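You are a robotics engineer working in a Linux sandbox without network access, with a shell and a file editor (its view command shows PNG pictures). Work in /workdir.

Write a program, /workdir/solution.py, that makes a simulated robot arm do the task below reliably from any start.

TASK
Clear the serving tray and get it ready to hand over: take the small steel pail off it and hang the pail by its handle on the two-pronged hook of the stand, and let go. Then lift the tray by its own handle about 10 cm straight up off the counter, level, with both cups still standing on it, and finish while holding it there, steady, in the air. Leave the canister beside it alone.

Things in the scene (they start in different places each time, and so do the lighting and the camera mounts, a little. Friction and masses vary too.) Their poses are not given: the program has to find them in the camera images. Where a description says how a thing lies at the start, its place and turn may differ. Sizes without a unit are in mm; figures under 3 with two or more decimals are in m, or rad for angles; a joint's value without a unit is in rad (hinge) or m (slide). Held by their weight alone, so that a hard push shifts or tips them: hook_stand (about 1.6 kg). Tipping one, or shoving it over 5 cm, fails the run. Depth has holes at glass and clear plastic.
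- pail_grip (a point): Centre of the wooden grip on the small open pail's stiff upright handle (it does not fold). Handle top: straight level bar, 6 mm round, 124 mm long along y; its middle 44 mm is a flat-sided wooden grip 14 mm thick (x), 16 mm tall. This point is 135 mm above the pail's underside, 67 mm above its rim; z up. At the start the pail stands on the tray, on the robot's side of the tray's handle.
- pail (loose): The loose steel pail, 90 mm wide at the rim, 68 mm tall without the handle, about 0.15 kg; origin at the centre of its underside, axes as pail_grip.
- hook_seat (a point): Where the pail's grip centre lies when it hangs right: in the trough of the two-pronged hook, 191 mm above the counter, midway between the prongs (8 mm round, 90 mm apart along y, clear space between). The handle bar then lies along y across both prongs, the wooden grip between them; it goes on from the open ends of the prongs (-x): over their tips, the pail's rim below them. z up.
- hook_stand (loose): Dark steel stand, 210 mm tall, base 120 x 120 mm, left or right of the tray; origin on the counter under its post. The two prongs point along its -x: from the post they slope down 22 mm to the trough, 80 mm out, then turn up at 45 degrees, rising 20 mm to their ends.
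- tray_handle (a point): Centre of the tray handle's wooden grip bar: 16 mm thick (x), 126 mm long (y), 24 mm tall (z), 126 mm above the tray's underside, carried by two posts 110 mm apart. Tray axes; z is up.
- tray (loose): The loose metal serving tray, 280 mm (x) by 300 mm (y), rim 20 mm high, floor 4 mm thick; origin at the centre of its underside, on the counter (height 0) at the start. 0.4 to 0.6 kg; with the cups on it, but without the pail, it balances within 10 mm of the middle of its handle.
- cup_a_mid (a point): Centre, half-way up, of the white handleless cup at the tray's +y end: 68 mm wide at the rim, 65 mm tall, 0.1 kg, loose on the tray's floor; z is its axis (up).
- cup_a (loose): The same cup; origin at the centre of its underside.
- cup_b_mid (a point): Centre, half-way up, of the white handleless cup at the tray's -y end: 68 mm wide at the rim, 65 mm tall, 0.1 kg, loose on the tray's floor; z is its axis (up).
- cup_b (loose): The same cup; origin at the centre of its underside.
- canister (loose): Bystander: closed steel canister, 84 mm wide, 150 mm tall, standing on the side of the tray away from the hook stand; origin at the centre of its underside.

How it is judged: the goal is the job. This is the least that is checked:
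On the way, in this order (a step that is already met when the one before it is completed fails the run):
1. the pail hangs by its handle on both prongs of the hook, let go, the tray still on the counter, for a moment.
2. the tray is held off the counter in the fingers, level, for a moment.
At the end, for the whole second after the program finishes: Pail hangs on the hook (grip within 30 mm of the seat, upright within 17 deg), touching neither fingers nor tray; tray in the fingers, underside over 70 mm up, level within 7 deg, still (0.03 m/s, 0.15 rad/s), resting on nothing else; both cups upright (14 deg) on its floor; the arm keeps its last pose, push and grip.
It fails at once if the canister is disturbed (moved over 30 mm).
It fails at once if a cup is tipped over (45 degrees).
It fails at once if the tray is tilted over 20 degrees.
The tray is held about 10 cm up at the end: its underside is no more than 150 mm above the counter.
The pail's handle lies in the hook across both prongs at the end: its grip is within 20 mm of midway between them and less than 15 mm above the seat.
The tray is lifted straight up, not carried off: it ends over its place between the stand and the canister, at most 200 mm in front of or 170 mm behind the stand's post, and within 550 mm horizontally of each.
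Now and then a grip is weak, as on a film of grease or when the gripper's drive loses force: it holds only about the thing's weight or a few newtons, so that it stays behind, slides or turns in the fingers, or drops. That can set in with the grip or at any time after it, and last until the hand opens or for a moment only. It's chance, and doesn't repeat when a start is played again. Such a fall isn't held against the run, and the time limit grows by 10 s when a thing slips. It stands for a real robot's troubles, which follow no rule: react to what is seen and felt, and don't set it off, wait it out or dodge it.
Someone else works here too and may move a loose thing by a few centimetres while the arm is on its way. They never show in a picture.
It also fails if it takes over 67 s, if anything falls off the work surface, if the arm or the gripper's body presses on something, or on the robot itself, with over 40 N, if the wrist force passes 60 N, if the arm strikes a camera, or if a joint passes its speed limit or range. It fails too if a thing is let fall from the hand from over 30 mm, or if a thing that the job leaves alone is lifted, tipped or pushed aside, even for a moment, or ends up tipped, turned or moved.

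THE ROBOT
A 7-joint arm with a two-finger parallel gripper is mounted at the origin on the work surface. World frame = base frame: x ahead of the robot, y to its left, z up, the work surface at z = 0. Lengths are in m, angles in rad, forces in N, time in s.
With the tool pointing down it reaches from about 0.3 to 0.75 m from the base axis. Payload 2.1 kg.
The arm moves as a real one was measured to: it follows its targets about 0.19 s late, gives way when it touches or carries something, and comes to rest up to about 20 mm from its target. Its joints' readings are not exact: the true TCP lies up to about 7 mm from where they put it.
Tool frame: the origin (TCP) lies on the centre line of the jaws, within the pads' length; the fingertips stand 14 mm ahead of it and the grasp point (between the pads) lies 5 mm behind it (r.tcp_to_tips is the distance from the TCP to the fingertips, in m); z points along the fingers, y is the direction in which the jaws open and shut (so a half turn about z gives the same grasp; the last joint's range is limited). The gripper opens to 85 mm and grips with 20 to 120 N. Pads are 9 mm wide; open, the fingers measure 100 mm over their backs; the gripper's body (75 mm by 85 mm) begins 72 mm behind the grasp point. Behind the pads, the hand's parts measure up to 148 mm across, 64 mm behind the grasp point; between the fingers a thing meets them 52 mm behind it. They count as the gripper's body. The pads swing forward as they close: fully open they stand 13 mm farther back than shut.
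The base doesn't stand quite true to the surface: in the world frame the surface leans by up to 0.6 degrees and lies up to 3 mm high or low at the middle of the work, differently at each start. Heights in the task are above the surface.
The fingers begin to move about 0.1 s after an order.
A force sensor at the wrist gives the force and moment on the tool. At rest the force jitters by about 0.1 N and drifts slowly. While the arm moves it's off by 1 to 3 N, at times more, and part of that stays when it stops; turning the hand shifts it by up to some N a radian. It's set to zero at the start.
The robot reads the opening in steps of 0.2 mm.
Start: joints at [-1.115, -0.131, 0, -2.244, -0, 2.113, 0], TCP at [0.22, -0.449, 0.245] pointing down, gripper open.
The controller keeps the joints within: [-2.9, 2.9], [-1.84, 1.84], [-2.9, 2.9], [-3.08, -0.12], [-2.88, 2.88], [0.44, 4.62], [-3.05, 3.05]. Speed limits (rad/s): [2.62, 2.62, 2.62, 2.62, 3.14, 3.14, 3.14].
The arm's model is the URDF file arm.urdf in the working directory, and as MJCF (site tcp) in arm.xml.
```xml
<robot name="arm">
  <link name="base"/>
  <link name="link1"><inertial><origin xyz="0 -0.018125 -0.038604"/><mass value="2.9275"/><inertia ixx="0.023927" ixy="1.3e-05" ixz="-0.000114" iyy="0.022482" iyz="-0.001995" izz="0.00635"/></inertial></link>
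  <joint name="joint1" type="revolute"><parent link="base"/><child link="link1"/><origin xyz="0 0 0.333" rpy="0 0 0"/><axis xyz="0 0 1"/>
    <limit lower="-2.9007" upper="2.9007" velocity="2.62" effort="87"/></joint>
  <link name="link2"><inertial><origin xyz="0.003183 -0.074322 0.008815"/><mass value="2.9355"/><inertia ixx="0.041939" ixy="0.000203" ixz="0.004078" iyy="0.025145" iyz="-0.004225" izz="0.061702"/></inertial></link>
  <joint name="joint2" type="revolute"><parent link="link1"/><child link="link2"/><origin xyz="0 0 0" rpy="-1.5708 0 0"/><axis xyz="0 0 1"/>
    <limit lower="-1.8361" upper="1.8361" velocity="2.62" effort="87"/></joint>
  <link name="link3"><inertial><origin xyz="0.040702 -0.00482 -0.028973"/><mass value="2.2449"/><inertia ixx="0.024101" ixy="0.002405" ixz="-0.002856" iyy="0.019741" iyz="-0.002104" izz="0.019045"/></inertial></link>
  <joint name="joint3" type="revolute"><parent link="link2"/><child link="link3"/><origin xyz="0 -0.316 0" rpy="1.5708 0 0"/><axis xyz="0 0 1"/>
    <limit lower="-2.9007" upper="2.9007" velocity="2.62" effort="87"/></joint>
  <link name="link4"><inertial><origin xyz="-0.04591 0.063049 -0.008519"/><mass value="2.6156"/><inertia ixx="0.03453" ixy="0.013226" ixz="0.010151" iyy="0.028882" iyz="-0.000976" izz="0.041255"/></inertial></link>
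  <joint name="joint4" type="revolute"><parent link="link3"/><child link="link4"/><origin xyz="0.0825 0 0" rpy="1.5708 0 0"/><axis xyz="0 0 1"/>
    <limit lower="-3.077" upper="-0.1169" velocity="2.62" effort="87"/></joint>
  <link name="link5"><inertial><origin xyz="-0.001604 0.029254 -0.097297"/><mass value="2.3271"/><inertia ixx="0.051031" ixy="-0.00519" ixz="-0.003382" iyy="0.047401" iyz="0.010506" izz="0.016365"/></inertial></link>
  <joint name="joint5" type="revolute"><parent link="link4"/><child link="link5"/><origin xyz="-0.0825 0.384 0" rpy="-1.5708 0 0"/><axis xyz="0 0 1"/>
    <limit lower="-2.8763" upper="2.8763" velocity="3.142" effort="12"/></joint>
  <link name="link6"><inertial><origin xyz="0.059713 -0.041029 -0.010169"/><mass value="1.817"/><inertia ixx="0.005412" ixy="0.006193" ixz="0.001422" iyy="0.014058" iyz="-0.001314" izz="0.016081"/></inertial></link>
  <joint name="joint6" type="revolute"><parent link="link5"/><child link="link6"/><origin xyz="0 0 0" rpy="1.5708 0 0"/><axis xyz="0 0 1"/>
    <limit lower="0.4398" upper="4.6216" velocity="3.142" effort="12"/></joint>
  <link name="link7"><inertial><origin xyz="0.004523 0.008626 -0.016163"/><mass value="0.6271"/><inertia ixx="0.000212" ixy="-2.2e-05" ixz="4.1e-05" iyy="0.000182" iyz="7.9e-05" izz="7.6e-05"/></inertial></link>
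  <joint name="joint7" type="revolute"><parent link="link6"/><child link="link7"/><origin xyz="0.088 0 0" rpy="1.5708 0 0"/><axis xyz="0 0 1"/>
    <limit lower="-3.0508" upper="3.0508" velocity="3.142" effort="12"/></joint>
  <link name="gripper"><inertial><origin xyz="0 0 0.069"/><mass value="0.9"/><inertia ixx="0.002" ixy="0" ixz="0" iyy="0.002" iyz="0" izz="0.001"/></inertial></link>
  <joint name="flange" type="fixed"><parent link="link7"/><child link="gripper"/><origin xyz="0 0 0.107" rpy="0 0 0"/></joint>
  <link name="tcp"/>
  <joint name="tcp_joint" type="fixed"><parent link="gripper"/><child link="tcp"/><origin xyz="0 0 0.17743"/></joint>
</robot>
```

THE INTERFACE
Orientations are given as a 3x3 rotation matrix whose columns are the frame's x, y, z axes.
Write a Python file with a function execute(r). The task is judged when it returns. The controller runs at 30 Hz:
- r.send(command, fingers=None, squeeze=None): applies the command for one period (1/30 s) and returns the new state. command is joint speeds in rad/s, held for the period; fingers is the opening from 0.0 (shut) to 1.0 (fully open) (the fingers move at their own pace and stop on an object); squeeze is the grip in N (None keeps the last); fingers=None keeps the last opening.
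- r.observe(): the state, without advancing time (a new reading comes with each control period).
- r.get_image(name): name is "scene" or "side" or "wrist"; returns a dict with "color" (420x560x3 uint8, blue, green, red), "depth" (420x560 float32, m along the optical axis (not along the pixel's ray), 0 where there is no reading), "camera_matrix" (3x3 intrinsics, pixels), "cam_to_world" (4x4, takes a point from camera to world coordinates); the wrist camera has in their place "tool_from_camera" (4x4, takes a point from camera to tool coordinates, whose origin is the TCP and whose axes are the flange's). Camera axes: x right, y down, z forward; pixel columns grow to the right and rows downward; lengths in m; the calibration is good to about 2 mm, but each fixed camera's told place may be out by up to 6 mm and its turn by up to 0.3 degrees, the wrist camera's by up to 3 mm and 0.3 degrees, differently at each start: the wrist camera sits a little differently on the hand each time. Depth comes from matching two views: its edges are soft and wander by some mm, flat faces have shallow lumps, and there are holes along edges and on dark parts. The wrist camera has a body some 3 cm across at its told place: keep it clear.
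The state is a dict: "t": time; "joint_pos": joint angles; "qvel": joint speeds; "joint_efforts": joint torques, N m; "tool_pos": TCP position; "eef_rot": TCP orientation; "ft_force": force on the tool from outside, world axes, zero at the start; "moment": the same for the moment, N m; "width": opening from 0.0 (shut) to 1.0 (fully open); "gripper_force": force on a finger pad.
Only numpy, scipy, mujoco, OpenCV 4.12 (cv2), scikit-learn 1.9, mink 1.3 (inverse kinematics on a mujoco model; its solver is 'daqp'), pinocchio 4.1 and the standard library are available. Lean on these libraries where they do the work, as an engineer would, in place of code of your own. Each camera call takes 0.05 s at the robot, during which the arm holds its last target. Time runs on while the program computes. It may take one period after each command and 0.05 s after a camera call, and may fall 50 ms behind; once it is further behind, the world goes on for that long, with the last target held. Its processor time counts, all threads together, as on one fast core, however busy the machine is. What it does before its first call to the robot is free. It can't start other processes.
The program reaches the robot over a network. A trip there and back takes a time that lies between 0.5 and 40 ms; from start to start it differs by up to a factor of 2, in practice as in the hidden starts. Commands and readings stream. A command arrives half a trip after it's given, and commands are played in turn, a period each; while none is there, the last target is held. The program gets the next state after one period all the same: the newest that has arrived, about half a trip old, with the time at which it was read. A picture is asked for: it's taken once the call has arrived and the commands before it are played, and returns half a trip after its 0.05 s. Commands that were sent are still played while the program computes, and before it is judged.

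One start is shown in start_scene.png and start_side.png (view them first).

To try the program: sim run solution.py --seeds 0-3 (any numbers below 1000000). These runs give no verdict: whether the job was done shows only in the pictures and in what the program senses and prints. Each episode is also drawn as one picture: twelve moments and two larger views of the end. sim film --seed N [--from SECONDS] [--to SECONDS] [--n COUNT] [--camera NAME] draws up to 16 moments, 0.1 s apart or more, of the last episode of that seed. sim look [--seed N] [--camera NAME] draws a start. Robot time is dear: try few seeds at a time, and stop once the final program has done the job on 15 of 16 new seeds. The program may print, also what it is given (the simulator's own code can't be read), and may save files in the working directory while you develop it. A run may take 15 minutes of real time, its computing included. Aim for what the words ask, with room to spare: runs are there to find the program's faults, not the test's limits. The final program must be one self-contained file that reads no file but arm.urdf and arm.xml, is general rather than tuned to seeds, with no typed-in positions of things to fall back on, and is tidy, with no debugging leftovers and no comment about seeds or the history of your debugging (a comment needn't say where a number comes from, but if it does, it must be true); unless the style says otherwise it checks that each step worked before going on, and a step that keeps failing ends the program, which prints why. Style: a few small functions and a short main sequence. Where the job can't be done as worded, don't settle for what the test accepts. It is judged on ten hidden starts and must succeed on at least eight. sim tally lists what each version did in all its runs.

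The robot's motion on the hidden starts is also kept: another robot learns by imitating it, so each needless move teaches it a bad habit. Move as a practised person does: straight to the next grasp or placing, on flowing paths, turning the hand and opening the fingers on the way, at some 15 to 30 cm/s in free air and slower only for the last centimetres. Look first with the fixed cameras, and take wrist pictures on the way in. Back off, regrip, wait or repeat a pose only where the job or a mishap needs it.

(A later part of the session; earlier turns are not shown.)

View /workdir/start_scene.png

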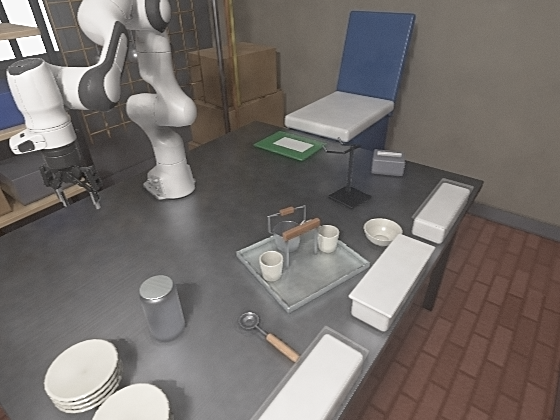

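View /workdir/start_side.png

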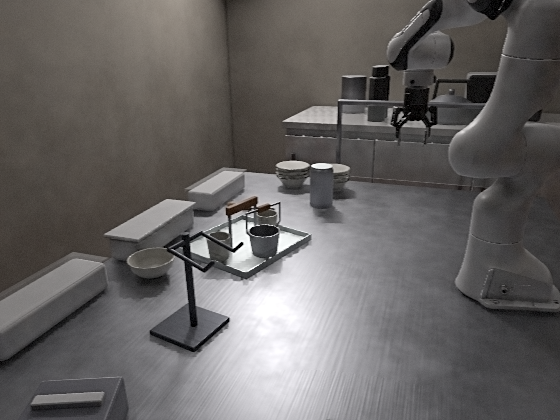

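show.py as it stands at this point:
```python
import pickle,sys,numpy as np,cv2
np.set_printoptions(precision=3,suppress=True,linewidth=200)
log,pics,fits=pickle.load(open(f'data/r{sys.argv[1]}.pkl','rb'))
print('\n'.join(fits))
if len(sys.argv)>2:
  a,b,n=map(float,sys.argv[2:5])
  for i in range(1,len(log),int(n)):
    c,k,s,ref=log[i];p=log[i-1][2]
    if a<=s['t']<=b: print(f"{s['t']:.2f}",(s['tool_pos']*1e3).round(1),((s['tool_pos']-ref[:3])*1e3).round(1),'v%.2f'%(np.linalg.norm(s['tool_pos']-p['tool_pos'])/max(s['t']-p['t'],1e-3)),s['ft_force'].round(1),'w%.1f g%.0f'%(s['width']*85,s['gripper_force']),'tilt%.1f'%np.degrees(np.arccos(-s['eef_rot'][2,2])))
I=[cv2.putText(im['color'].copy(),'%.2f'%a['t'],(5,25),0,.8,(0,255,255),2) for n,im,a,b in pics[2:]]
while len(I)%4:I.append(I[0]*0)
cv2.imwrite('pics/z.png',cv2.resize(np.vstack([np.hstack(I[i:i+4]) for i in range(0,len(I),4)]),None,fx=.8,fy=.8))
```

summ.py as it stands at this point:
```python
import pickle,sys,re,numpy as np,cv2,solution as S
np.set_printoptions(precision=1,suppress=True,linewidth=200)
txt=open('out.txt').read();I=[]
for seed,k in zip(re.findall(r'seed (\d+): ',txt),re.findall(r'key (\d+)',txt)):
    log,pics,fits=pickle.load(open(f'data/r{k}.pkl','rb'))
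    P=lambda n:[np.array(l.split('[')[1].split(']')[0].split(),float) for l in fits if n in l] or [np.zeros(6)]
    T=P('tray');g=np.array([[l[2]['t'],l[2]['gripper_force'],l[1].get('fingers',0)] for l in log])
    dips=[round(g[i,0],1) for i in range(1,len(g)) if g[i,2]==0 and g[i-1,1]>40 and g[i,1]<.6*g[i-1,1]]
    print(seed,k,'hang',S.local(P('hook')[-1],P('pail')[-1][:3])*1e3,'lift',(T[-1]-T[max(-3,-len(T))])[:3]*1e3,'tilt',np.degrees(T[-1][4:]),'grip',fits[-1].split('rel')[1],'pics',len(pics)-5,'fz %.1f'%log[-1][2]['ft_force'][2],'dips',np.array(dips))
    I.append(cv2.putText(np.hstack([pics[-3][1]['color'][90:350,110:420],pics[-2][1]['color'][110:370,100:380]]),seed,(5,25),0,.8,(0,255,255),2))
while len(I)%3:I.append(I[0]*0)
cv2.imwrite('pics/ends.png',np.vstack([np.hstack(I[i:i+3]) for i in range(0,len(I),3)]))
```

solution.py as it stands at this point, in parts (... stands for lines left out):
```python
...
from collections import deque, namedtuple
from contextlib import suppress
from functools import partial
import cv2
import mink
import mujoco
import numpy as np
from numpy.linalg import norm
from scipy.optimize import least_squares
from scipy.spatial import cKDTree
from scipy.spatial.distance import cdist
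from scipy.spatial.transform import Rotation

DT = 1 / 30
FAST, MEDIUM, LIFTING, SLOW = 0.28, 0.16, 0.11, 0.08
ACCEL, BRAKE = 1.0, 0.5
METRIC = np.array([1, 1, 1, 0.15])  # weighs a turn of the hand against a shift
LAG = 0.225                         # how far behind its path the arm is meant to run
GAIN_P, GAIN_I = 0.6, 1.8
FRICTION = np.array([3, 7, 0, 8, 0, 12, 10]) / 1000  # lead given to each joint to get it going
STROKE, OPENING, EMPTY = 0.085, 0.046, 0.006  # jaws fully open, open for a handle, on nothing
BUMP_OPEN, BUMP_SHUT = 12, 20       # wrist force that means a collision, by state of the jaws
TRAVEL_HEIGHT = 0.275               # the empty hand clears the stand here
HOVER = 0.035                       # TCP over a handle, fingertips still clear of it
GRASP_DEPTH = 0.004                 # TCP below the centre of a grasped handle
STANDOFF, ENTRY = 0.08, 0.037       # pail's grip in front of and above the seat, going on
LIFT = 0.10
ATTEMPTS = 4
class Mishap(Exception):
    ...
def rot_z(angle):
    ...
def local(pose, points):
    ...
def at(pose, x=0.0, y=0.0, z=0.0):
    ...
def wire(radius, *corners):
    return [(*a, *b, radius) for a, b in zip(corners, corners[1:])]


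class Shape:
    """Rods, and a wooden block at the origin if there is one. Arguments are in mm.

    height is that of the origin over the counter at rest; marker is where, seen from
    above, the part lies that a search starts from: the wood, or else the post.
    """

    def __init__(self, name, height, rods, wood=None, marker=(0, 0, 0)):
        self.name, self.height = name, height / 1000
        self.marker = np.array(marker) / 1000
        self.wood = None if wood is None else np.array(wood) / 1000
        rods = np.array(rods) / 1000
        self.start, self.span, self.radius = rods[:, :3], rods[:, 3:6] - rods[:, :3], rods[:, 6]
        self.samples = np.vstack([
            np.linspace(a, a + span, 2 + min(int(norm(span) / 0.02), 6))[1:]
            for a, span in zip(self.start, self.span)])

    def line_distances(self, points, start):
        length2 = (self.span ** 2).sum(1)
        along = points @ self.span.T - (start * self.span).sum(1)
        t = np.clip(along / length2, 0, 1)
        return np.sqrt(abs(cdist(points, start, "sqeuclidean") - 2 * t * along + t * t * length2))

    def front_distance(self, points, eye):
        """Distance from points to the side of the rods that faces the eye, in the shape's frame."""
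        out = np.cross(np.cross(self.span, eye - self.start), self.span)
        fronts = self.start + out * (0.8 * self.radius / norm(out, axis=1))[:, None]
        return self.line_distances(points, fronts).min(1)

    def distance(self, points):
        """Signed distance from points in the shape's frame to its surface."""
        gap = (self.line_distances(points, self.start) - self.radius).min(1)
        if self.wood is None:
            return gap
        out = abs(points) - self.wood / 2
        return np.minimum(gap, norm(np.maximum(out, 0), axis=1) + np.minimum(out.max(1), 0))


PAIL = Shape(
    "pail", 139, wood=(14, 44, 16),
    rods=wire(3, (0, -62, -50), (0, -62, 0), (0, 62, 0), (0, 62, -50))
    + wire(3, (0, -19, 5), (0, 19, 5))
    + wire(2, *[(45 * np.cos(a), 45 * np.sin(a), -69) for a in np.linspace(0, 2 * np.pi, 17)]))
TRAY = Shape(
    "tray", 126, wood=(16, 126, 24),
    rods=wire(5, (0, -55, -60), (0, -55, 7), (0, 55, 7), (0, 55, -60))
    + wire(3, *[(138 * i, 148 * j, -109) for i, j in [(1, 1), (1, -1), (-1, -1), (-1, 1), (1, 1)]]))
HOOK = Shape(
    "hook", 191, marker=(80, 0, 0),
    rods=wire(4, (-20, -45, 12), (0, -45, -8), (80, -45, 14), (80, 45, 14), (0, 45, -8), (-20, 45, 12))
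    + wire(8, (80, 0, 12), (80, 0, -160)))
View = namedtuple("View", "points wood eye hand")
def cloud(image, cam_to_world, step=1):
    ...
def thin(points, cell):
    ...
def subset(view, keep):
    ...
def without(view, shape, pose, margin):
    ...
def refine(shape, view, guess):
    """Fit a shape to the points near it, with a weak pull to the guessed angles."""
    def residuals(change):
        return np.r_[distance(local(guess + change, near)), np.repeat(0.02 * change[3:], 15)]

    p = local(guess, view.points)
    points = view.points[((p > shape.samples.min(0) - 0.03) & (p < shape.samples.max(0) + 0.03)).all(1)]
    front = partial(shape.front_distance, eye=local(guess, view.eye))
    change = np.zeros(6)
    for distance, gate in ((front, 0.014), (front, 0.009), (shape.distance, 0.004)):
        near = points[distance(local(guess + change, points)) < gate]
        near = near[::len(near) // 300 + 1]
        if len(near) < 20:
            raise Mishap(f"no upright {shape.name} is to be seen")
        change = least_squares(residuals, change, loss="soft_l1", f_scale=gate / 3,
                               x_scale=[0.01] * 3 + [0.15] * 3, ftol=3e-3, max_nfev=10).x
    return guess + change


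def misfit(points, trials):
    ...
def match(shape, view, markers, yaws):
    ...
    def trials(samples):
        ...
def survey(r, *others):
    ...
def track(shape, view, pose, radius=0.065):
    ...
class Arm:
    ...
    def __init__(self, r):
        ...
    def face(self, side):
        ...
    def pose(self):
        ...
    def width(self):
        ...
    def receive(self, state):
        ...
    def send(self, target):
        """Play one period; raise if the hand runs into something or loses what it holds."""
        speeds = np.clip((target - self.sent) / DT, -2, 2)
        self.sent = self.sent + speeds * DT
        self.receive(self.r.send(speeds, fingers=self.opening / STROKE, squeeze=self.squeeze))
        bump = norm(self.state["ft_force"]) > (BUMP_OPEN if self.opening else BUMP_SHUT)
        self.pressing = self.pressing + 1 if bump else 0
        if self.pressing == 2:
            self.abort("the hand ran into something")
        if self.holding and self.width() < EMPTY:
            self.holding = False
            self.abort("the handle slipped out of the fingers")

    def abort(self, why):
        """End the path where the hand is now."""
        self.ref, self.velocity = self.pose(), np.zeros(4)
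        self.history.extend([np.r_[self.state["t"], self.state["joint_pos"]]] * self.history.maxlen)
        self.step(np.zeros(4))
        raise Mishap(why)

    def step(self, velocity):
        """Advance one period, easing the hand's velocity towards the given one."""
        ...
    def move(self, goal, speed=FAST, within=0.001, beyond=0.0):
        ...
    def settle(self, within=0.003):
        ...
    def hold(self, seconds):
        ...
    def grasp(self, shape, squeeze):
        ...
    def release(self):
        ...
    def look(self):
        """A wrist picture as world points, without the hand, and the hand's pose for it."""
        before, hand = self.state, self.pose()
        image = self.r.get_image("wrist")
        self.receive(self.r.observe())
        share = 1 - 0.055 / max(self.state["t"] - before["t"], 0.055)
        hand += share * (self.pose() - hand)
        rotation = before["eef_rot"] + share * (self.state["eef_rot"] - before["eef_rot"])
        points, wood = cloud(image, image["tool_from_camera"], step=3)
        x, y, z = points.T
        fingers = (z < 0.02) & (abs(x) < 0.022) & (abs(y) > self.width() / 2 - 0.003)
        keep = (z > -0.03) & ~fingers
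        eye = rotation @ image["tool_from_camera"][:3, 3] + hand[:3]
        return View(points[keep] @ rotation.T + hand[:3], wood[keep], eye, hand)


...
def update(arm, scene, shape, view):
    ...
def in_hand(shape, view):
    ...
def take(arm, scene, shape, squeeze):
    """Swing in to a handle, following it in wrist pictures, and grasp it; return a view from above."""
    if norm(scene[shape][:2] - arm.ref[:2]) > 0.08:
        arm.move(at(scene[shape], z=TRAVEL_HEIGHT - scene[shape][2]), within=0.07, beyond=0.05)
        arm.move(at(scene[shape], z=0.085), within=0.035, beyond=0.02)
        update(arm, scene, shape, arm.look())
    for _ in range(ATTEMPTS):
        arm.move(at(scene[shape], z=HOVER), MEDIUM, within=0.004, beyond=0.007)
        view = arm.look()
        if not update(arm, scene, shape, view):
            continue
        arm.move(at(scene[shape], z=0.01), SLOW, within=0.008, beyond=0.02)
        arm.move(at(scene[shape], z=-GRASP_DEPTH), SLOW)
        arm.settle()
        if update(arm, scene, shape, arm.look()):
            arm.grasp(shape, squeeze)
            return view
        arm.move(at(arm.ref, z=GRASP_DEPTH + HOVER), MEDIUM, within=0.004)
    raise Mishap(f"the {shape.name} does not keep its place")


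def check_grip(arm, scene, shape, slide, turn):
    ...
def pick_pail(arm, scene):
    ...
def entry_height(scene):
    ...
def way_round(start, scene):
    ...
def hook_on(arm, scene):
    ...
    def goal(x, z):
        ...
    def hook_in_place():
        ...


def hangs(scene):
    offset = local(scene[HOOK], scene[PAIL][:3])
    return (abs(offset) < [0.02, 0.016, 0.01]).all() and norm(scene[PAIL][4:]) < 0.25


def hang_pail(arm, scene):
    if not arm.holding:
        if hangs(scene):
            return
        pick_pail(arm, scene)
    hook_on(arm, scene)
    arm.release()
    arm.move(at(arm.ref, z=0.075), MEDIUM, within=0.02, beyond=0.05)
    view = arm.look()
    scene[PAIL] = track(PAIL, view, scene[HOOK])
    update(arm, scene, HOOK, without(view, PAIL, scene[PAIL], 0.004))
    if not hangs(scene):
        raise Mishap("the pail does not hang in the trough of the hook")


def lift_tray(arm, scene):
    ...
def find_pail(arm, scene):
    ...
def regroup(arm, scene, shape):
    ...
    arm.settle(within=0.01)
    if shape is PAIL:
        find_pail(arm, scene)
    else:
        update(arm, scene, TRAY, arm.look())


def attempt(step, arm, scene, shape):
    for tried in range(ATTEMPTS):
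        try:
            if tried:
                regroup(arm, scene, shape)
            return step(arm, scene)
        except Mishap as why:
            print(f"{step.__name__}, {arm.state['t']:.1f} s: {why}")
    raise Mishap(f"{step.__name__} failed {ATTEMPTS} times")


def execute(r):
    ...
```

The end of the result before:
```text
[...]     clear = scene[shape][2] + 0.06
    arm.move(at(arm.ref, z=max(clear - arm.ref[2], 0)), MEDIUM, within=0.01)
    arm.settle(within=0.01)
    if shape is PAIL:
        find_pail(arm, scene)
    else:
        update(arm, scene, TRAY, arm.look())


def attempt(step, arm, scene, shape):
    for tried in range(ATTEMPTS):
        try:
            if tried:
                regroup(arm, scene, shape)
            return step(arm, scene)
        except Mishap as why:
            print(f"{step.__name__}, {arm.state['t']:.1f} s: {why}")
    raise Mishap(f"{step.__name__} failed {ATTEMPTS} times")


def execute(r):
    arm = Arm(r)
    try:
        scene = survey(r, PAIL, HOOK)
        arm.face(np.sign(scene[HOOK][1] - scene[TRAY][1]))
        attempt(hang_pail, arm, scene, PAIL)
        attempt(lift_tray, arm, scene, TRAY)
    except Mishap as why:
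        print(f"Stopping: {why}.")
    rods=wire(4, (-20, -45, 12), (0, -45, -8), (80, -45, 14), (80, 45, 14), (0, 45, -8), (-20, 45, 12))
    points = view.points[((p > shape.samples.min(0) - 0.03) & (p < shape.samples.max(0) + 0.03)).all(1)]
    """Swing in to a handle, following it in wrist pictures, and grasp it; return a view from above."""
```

```bash
cd /workdir; python3 show.py 11122836 13.5 15 2 | tail -29; python3 - <<'E'
s=open('solution.py').read()
def rep(a,b):
    global s
    assert a in s,a
    s=s.replace(a,b)
rep("(80, -45, 14), (80, 45, 14),","(80, -45, 14),\n              (80, 45, 14),")
rep("    points = view.points[((p > shape.samples.min(0) - 0.03) & (p < shape.samples.max(0) + 0.03)).all(1)]","    low, high = shape.samples.min(0) - 0.03, shape.samples.max(0) + 0.03\n    points = view.points[((p > low) & (p < high)).all(1)]")
rep("Swing in to a handle, following it in wrist pictures, and grasp it; return a view from above.","Swing in to a handle, guided by wrist pictures, and grasp it; return the view from above.")
rep('''    def line_distances(self, points, start):
''','''    def line_distances(self, points, start):
        """Distances from each point to the line of each rod, begun at start."""
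''')
rep('''def hang_pail(arm, scene):
''','''def hang_pail(arm, scene):
    """Move the pail to the hook, let go, and see on the way up that it hangs."""
''')
rep('''def attempt(step, arm, scene, shape):
''','''def attempt(step, arm, scene, shape):
    """Do a step of the job, regrouping and trying again after a mishap."""
''')
rep("        share = 1 - 0.055 /","        # The picture is about 0.055 s older than the reading that follows it.\n        share = 1 - 0.055 /")
open('solution.py','w').write(s)
E
sim run solution.py --seeds 100-107
```

```text
11.88 tray [ 0.5305 -0.0147  0.1278 -0.1346 -0.0088 -0.0043] rel [  3.2  -4.5 -59. ] 54ms
12.77 tray [ 0.5305 -0.0133  0.1269 -0.1272 -0.0089 -0.0023] rel [ 1.6 -0.6  4.8] 58ms
13.84 tray [ 0.5308 -0.0137  0.1312 -0.1288 -0.0075 -0.0025] rel [ -4.6   0.1 -34.2] 40ms
15.26 tray [ 0.5362 -0.0144  0.1269 -0.1331 -0.0067 -0.0047] rel [ 11.3  -1.5 -55.5] 49ms
15.57 tray [ 0.5365 -0.0144  0.1269 -0.1317 -0.0092 -0.0045] rel [ 13.8  -1.5 -53.5] 52ms
16.38 tray [ 0.5357 -0.0134  0.127  -0.1293 -0.0098 -0.0019] rel [-0.9  0.7  2.1] 55ms
17.46 tray [ 0.537  -0.0136  0.1506 -0.1268 -0.0004 -0.0072] rel [-0.2  0.6 -5.7] 39ms
18.51 tray [ 0.5358 -0.0141  0.2282 -0.1273 -0.009  -0.0021] rel [-0.6  0.5  3.1] 45ms
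13.53 [531.6 -13.1 125. ] [  1.1   1.6 -31. ] v0.04 [-0.1 -2.4 -7.8] w12.7 g98 tilt0.2
13.60 [532.1 -13.2 128.9] [  1.6   1.5 -34.4] v0.07 [-0.2 -1.4 -7.8] w12.7 g98 tilt0.2
13.67 [532.5 -13.3 135. ] [  1.9   1.4 -35.6] v0.10 [-0.3 -2.4 -8.4] w12.7 g98 tilt0.1
13.73 [532.7 -13.4 143.4] [  2.1   1.2 -34.6] v0.13 [ 0.2 -3.2 -2.4] w17.5 g0 tilt0.0
13.88 [536.1 -13.9 173. ] [  5.5   0.7 -11.2] v0.22 [-0.1 -3.1  0.3] w20.0 g0 tilt0.8
13.94 [536.7 -14.1 186.9] [6.2 0.4 0.9] v0.20 [ 0.7 -2.2  1.2] w20.0 g0 tilt1.2
14.01 [535.9 -14.1 196.2] [ 5.4  0.1 12.9] v0.12 [-0.2 -1.9  2.2] w20.0 g0 tilt1.5
14.07 [534.4 -14.1 200.1] [ 4.  -0.2 23.9] v0.04 [-0.7 -2.3  1.6] w20.0 g0 tilt1.5
14.14 [532.9 -14.  198.3] [ 2.5 -0.4 31.8] v0.06 [-0.5 -1.8  2.7] w20.0 g0 tilt1.2
14.21 [528.5 -13.8 190.3] [-2.  -0.5 31.8] v0.16 [-0.1 -1.4  1.6] w20.0 g0 tilt0.3
14.28 [524.7 -13.4 178.6] [-5.7 -0.3 24.8] v0.19 [ 0.6 -2.  -0.2] w19.4 g0 tilt0.4
14.34 [523.  -13.1 166.2] [-7.4 -0.1 14.9] v0.18 [-0.  -2.6 -1.3] w10.4 g0 tilt0.9
14.41 [523.5 -13.  155.9] [ 0.5  0.1 -4.8] v0.14 [ 0.7 -2.1 -1. ] w1.0 g0 tilt1.1
14.47 [527.1 -13.  154.8] [ 4.1  0.  -5.9] v0.06 [ 1.2 -2.2  1.5] w0.0 g0 tilt0.6
14.54 [527.3 -13.  154.9] [ 4.3  0.1 -5.7] v0.01 [ 0.1 -2.3  0.2] w0.6 g0 tilt0.5
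14.61 [526.4 -12.9 155. ] [ 3.4  0.1 -5.7] v0.01 [ 0.1 -2.  -0. ] w9.6 g0 tilt0.6
14.68 [525.6 -12.9 155.3] [ 2.6  0.1 -5.3] v0.01 [-0.  -2.2  0. ] w19.6 g0 tilt0.6
14.74 [525.1 -12.9 155.8] [ 2.1  0.1 -4.9] v0.01 [ 0.1 -1.8 -0. ] w29.6 g0 tilt0.5
14.81 [524.8 -12.9 156.2] [ 1.8  0.1 -5.6] v0.01 [-0.2 -2.4  0.1] w39.6 g0 tilt0.5
14.88 [524.6 -12.9 156.5] [  1.6   0.1 -10.8] v0.00 [ 0.2 -2.   0. ] w45.9 g0 tilt0.5
14.94 [524.8 -12.9 157.4] [  1.8   0.1 -17.8] v0.02 [ 0.1 -2.2 -1. ] w45.9 g0 tilt0.4
seed 100: ran (15.23 s, 0.13 s of it while the program computed)
  peaks (forces smoothed over 0.04 s; joint_speed as a share of its limit): {'wrist_N': 8.56, 'joint_speed': 0.28}
seed 101: ran (14.71 s, 0.22 s of it while the program computed)
  peaks (forces smoothed over 0.04 s; joint_speed as a share of its limit): {'wrist_N': 8.75, 'joint_speed': 0.29}
seed 102: ran (15.85 s, 0.25 s of it while the program computed)
  peaks (forces smoothed over 0.04 s; joint_speed as a share of its limit): {'wrist_N': 8.77, 'joint_speed': 0.31}; upsets: ['hook_stand was moved 26 mm at 6.4 s']
seed 103: ran (14.74 s, 0.21 s of it while the program computed)
  peaks (forces smoothed over 0.04 s; joint_speed as a share of its limit): {'wrist_N': 8.76, 'joint_speed': 0.32}; upsets: ['hook_stand was moved 18 mm at 6.1 s']
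seed 104: ran (18.44 s, 0.12 s of it while the program computed)
  peaks (forces smoothed over 0.04 s; joint_speed as a share of its limit): {'wrist_N': 8.39, 'joint_speed': 0.24}
  printed:
    hang_pail, 5.2 s: the handle slipped out of the fingers
seed 105: ran (18.54 s, 0.17 s of it while the program computed)
  peaks (forces smoothed over 0.04 s; joint_speed as a share of its limit): {'wrist_N': 9.5, 'joint_speed': 0.24}; upsets: ['hook_stand was moved 29 mm at 8.3 s']
seed 106: ran (15.42 s, 0.18 s of it while the program computed)
  peaks (forces smoothed over 0.04 s; joint_speed as a share of its limit): {'wrist_N': 8.13, 'joint_speed': 0.25}
seed 107: ran (14.71 s, 0.18 s of it while the program computed)
  peaks (forces smoothed over 0.04 s; joint_speed as a share of its limit): {'wrist_N': 7.07, 'joint_speed': 0.26}
seed 100 drawn, picture: /workdir/pics/film_50_100.png
seed 101 drawn, picture: /workdir/pics/film_50_101.png
seed 102 drawn, picture: /workdir/pics/film_50_102.png
seed 103 drawn, picture: /workdir/pics/film_50_103.png
seed 104 drawn, picture: /workdir/pics/film_50_104.png
seed 105 drawn, picture: /workdir/pics/film_50_105.png
seed 106 drawn, picture: /workdir/pics/film_50_106.png
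seed 107 drawn, picture: /workdir/pics/film_50_107.png
8 run
```

View /workdir/pics/film_50_104.png

```bash
cd /workdir; sim film --seed 104 --from 4.2 --to 7.8 --n 12 --camera wrist; sim film --seed 105 --from 7.8 --to 12 --n 12 --camera wrist; ls -t pics | head -3
```

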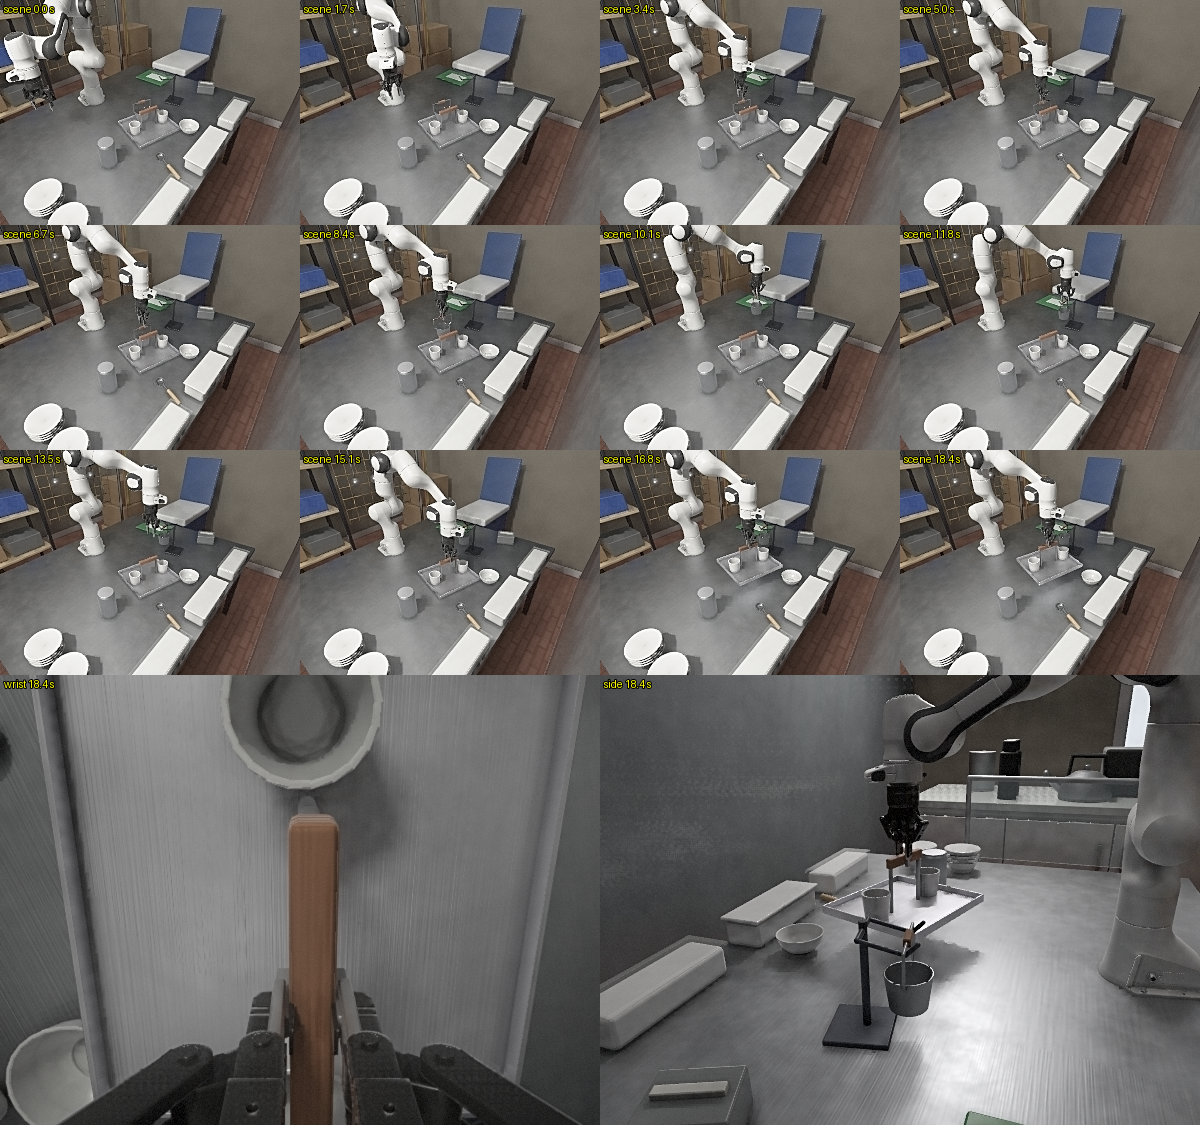

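```text
picture: /workdir/pics/part_0_104.png
picture: /workdir/pics/part_1_105.png
part_1_105.png
part_0_104.png
film_50_107.png
```

View /workdir/pics/part_0_104.png

View /workdir/pics/part_1_105.png

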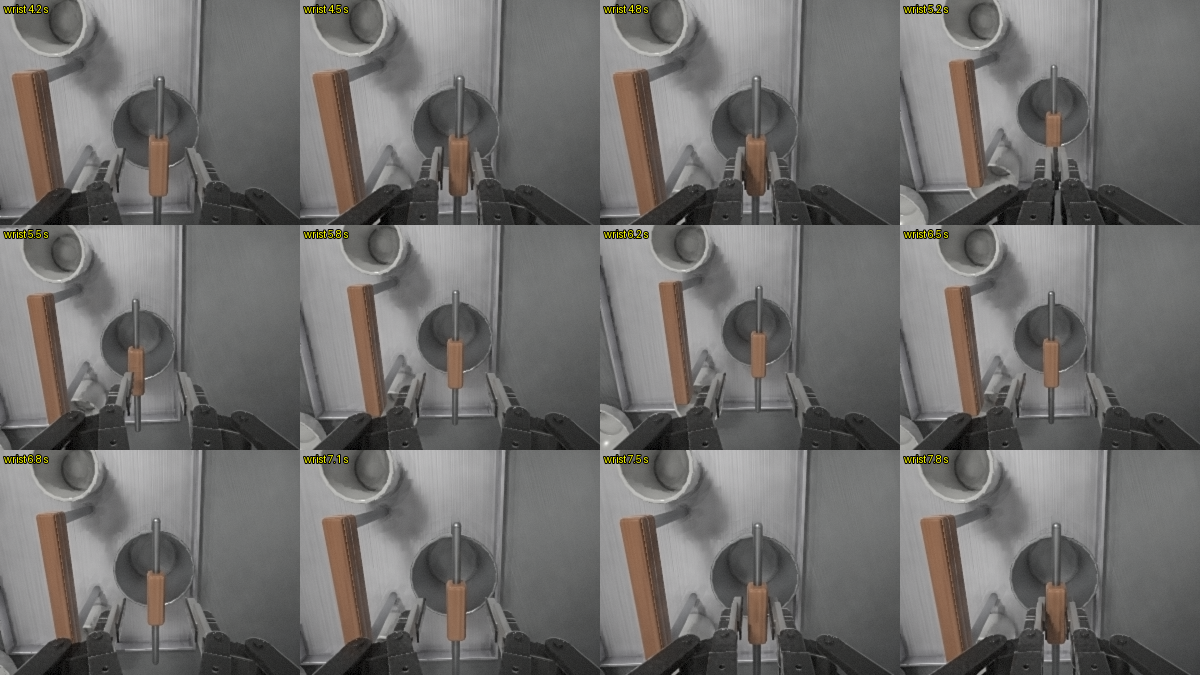

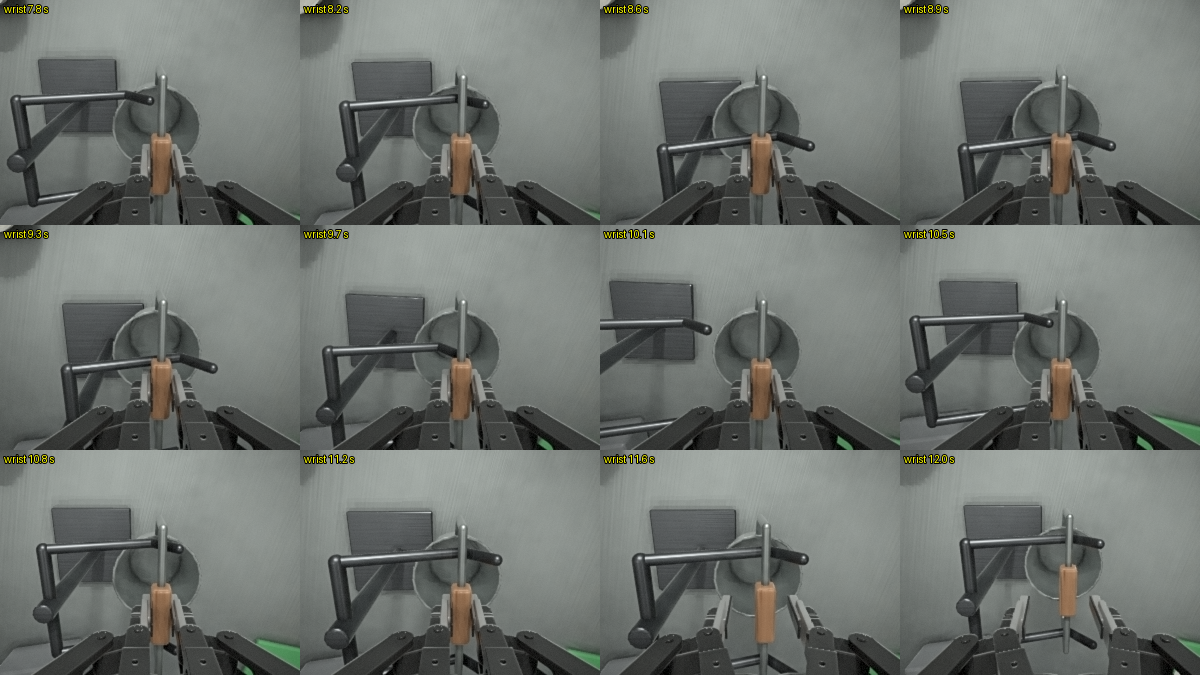

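```bash
cd /workdir; python3 - <<'E'
s=open('solution.py').read()
def rep(a,b):
    global s
    assert a in s,a
    s=s.replace(a,b)
rep("        speeds = np.clip((target - self.sent) / DT, -2, 2)\n","        speeds = (target - self.sent) / DT\n        speeds /= max(abs(speeds).max() / JOINT_SPEED, 1)\n")
rep("ACCEL, BRAKE = 1.0, 0.5\n","ACCEL, BRAKE = 1.0, 0.5\nJOINT_SPEED = 2.0\n")
a=s.index("        if self.pressing == 2:");b=s.index("    def step(")
s=s[:a]+'''        if self.pressing == 2:
            self.give_way()
            raise Mishap("the hand ran into something")
        if self.holding and self.width() < EMPTY:
            self.holding = False
            raise Mishap("the handle slipped out of the fingers")

    def give_way(self):
        """End the path where the hand is now, so that it stops pressing."""
        self.ref, self.velocity = self.pose(), np.zeros(4)
        self.history.extend([np.r_[self.state["t"], self.state["joint_pos"]]] * self.history.maxlen)
        for _ in range(3):
            self.step(np.zeros(4))

'''+s[b:]
open('solution.py','w').write(s)
E
cat > ends.py <<'E'
import sys,re,cv2,numpy as np
I=[]
for s,f in re.findall(r'seed (\d+) drawn, picture: (\S+)',open('out.txt').read()):
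    a=cv2.imread(f);I.append(cv2.putText(np.hstack([cv2.resize(a[480:650,960:1130],(380,380),interpolation=cv2.INTER_CUBIC),a[745:1125,720:1060],cv2.resize(a[675:1125,170:440],(228,380))]),s,(5,25),0,.8,(0,255,255),2))
cv2.imwrite('pics/ends.png',np.vstack([np.hstack(I[i:i+2]) for i in range(0,len(I),2)]))
E
sim run solution.py --seeds 200-207 > out.txt; grep -v drawn out.txt; python3 ends.py
```

View /workdir/pics/ends.png

```text
seed 200: ran (14.82 s, 0.15 s of it while the program computed)
  peaks (forces smoothed over 0.04 s; joint_speed as a share of its limit): {'wrist_N': 8.6, 'joint_speed': 0.24}
seed 201: ran (16.07 s, 0.15 s of it while the program computed)
  peaks (forces smoothed over 0.04 s; joint_speed as a share of its limit): {'wrist_N': 7.51, 'joint_speed': 0.27}
seed 202: ran (15.22 s, 0.17 s of it while the program computed)
  peaks (forces smoothed over 0.04 s; joint_speed as a share of its limit): {'wrist_N': 7.6, 'joint_speed': 0.27}
seed 203: ran (15.49 s, 0.2 s of it while the program computed)
  peaks (forces smoothed over 0.04 s; joint_speed as a share of its limit): {'wrist_N': 8.27, 'joint_speed': 0.25}
seed 204: ran (16.47 s, 0.24 s of it while the program computed)
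  peaks (forces smoothed over 0.04 s; joint_speed as a share of its limit): {'wrist_N': 7.94, 'joint_speed': 0.31}
seed 205: ran (18.07 s, 0.26 s of it while the program computed)
  peaks (forces smoothed over 0.04 s; joint_speed as a share of its limit): {'wrist_N': 11.38, 'joint_speed': 0.25}; upsets: ['hook_stand was moved 21 mm at 8.1 s']
seed 206: ran (16.09 s, 0.13 s of it while the program computed)
  peaks (forces smoothed over 0.04 s; joint_speed as a share of its limit): {'wrist_N': 7.19, 'joint_speed': 0.3}
seed 207: ran (15.37 s, 0.18 s of it while the program computed)
  peaks (forces smoothed over 0.04 s; joint_speed as a share of its limit): {'wrist_N': 8.73, 'joint_speed': 0.27}; upsets: ['hook_stand was moved 16 mm at 6.3 s']
8 run
```

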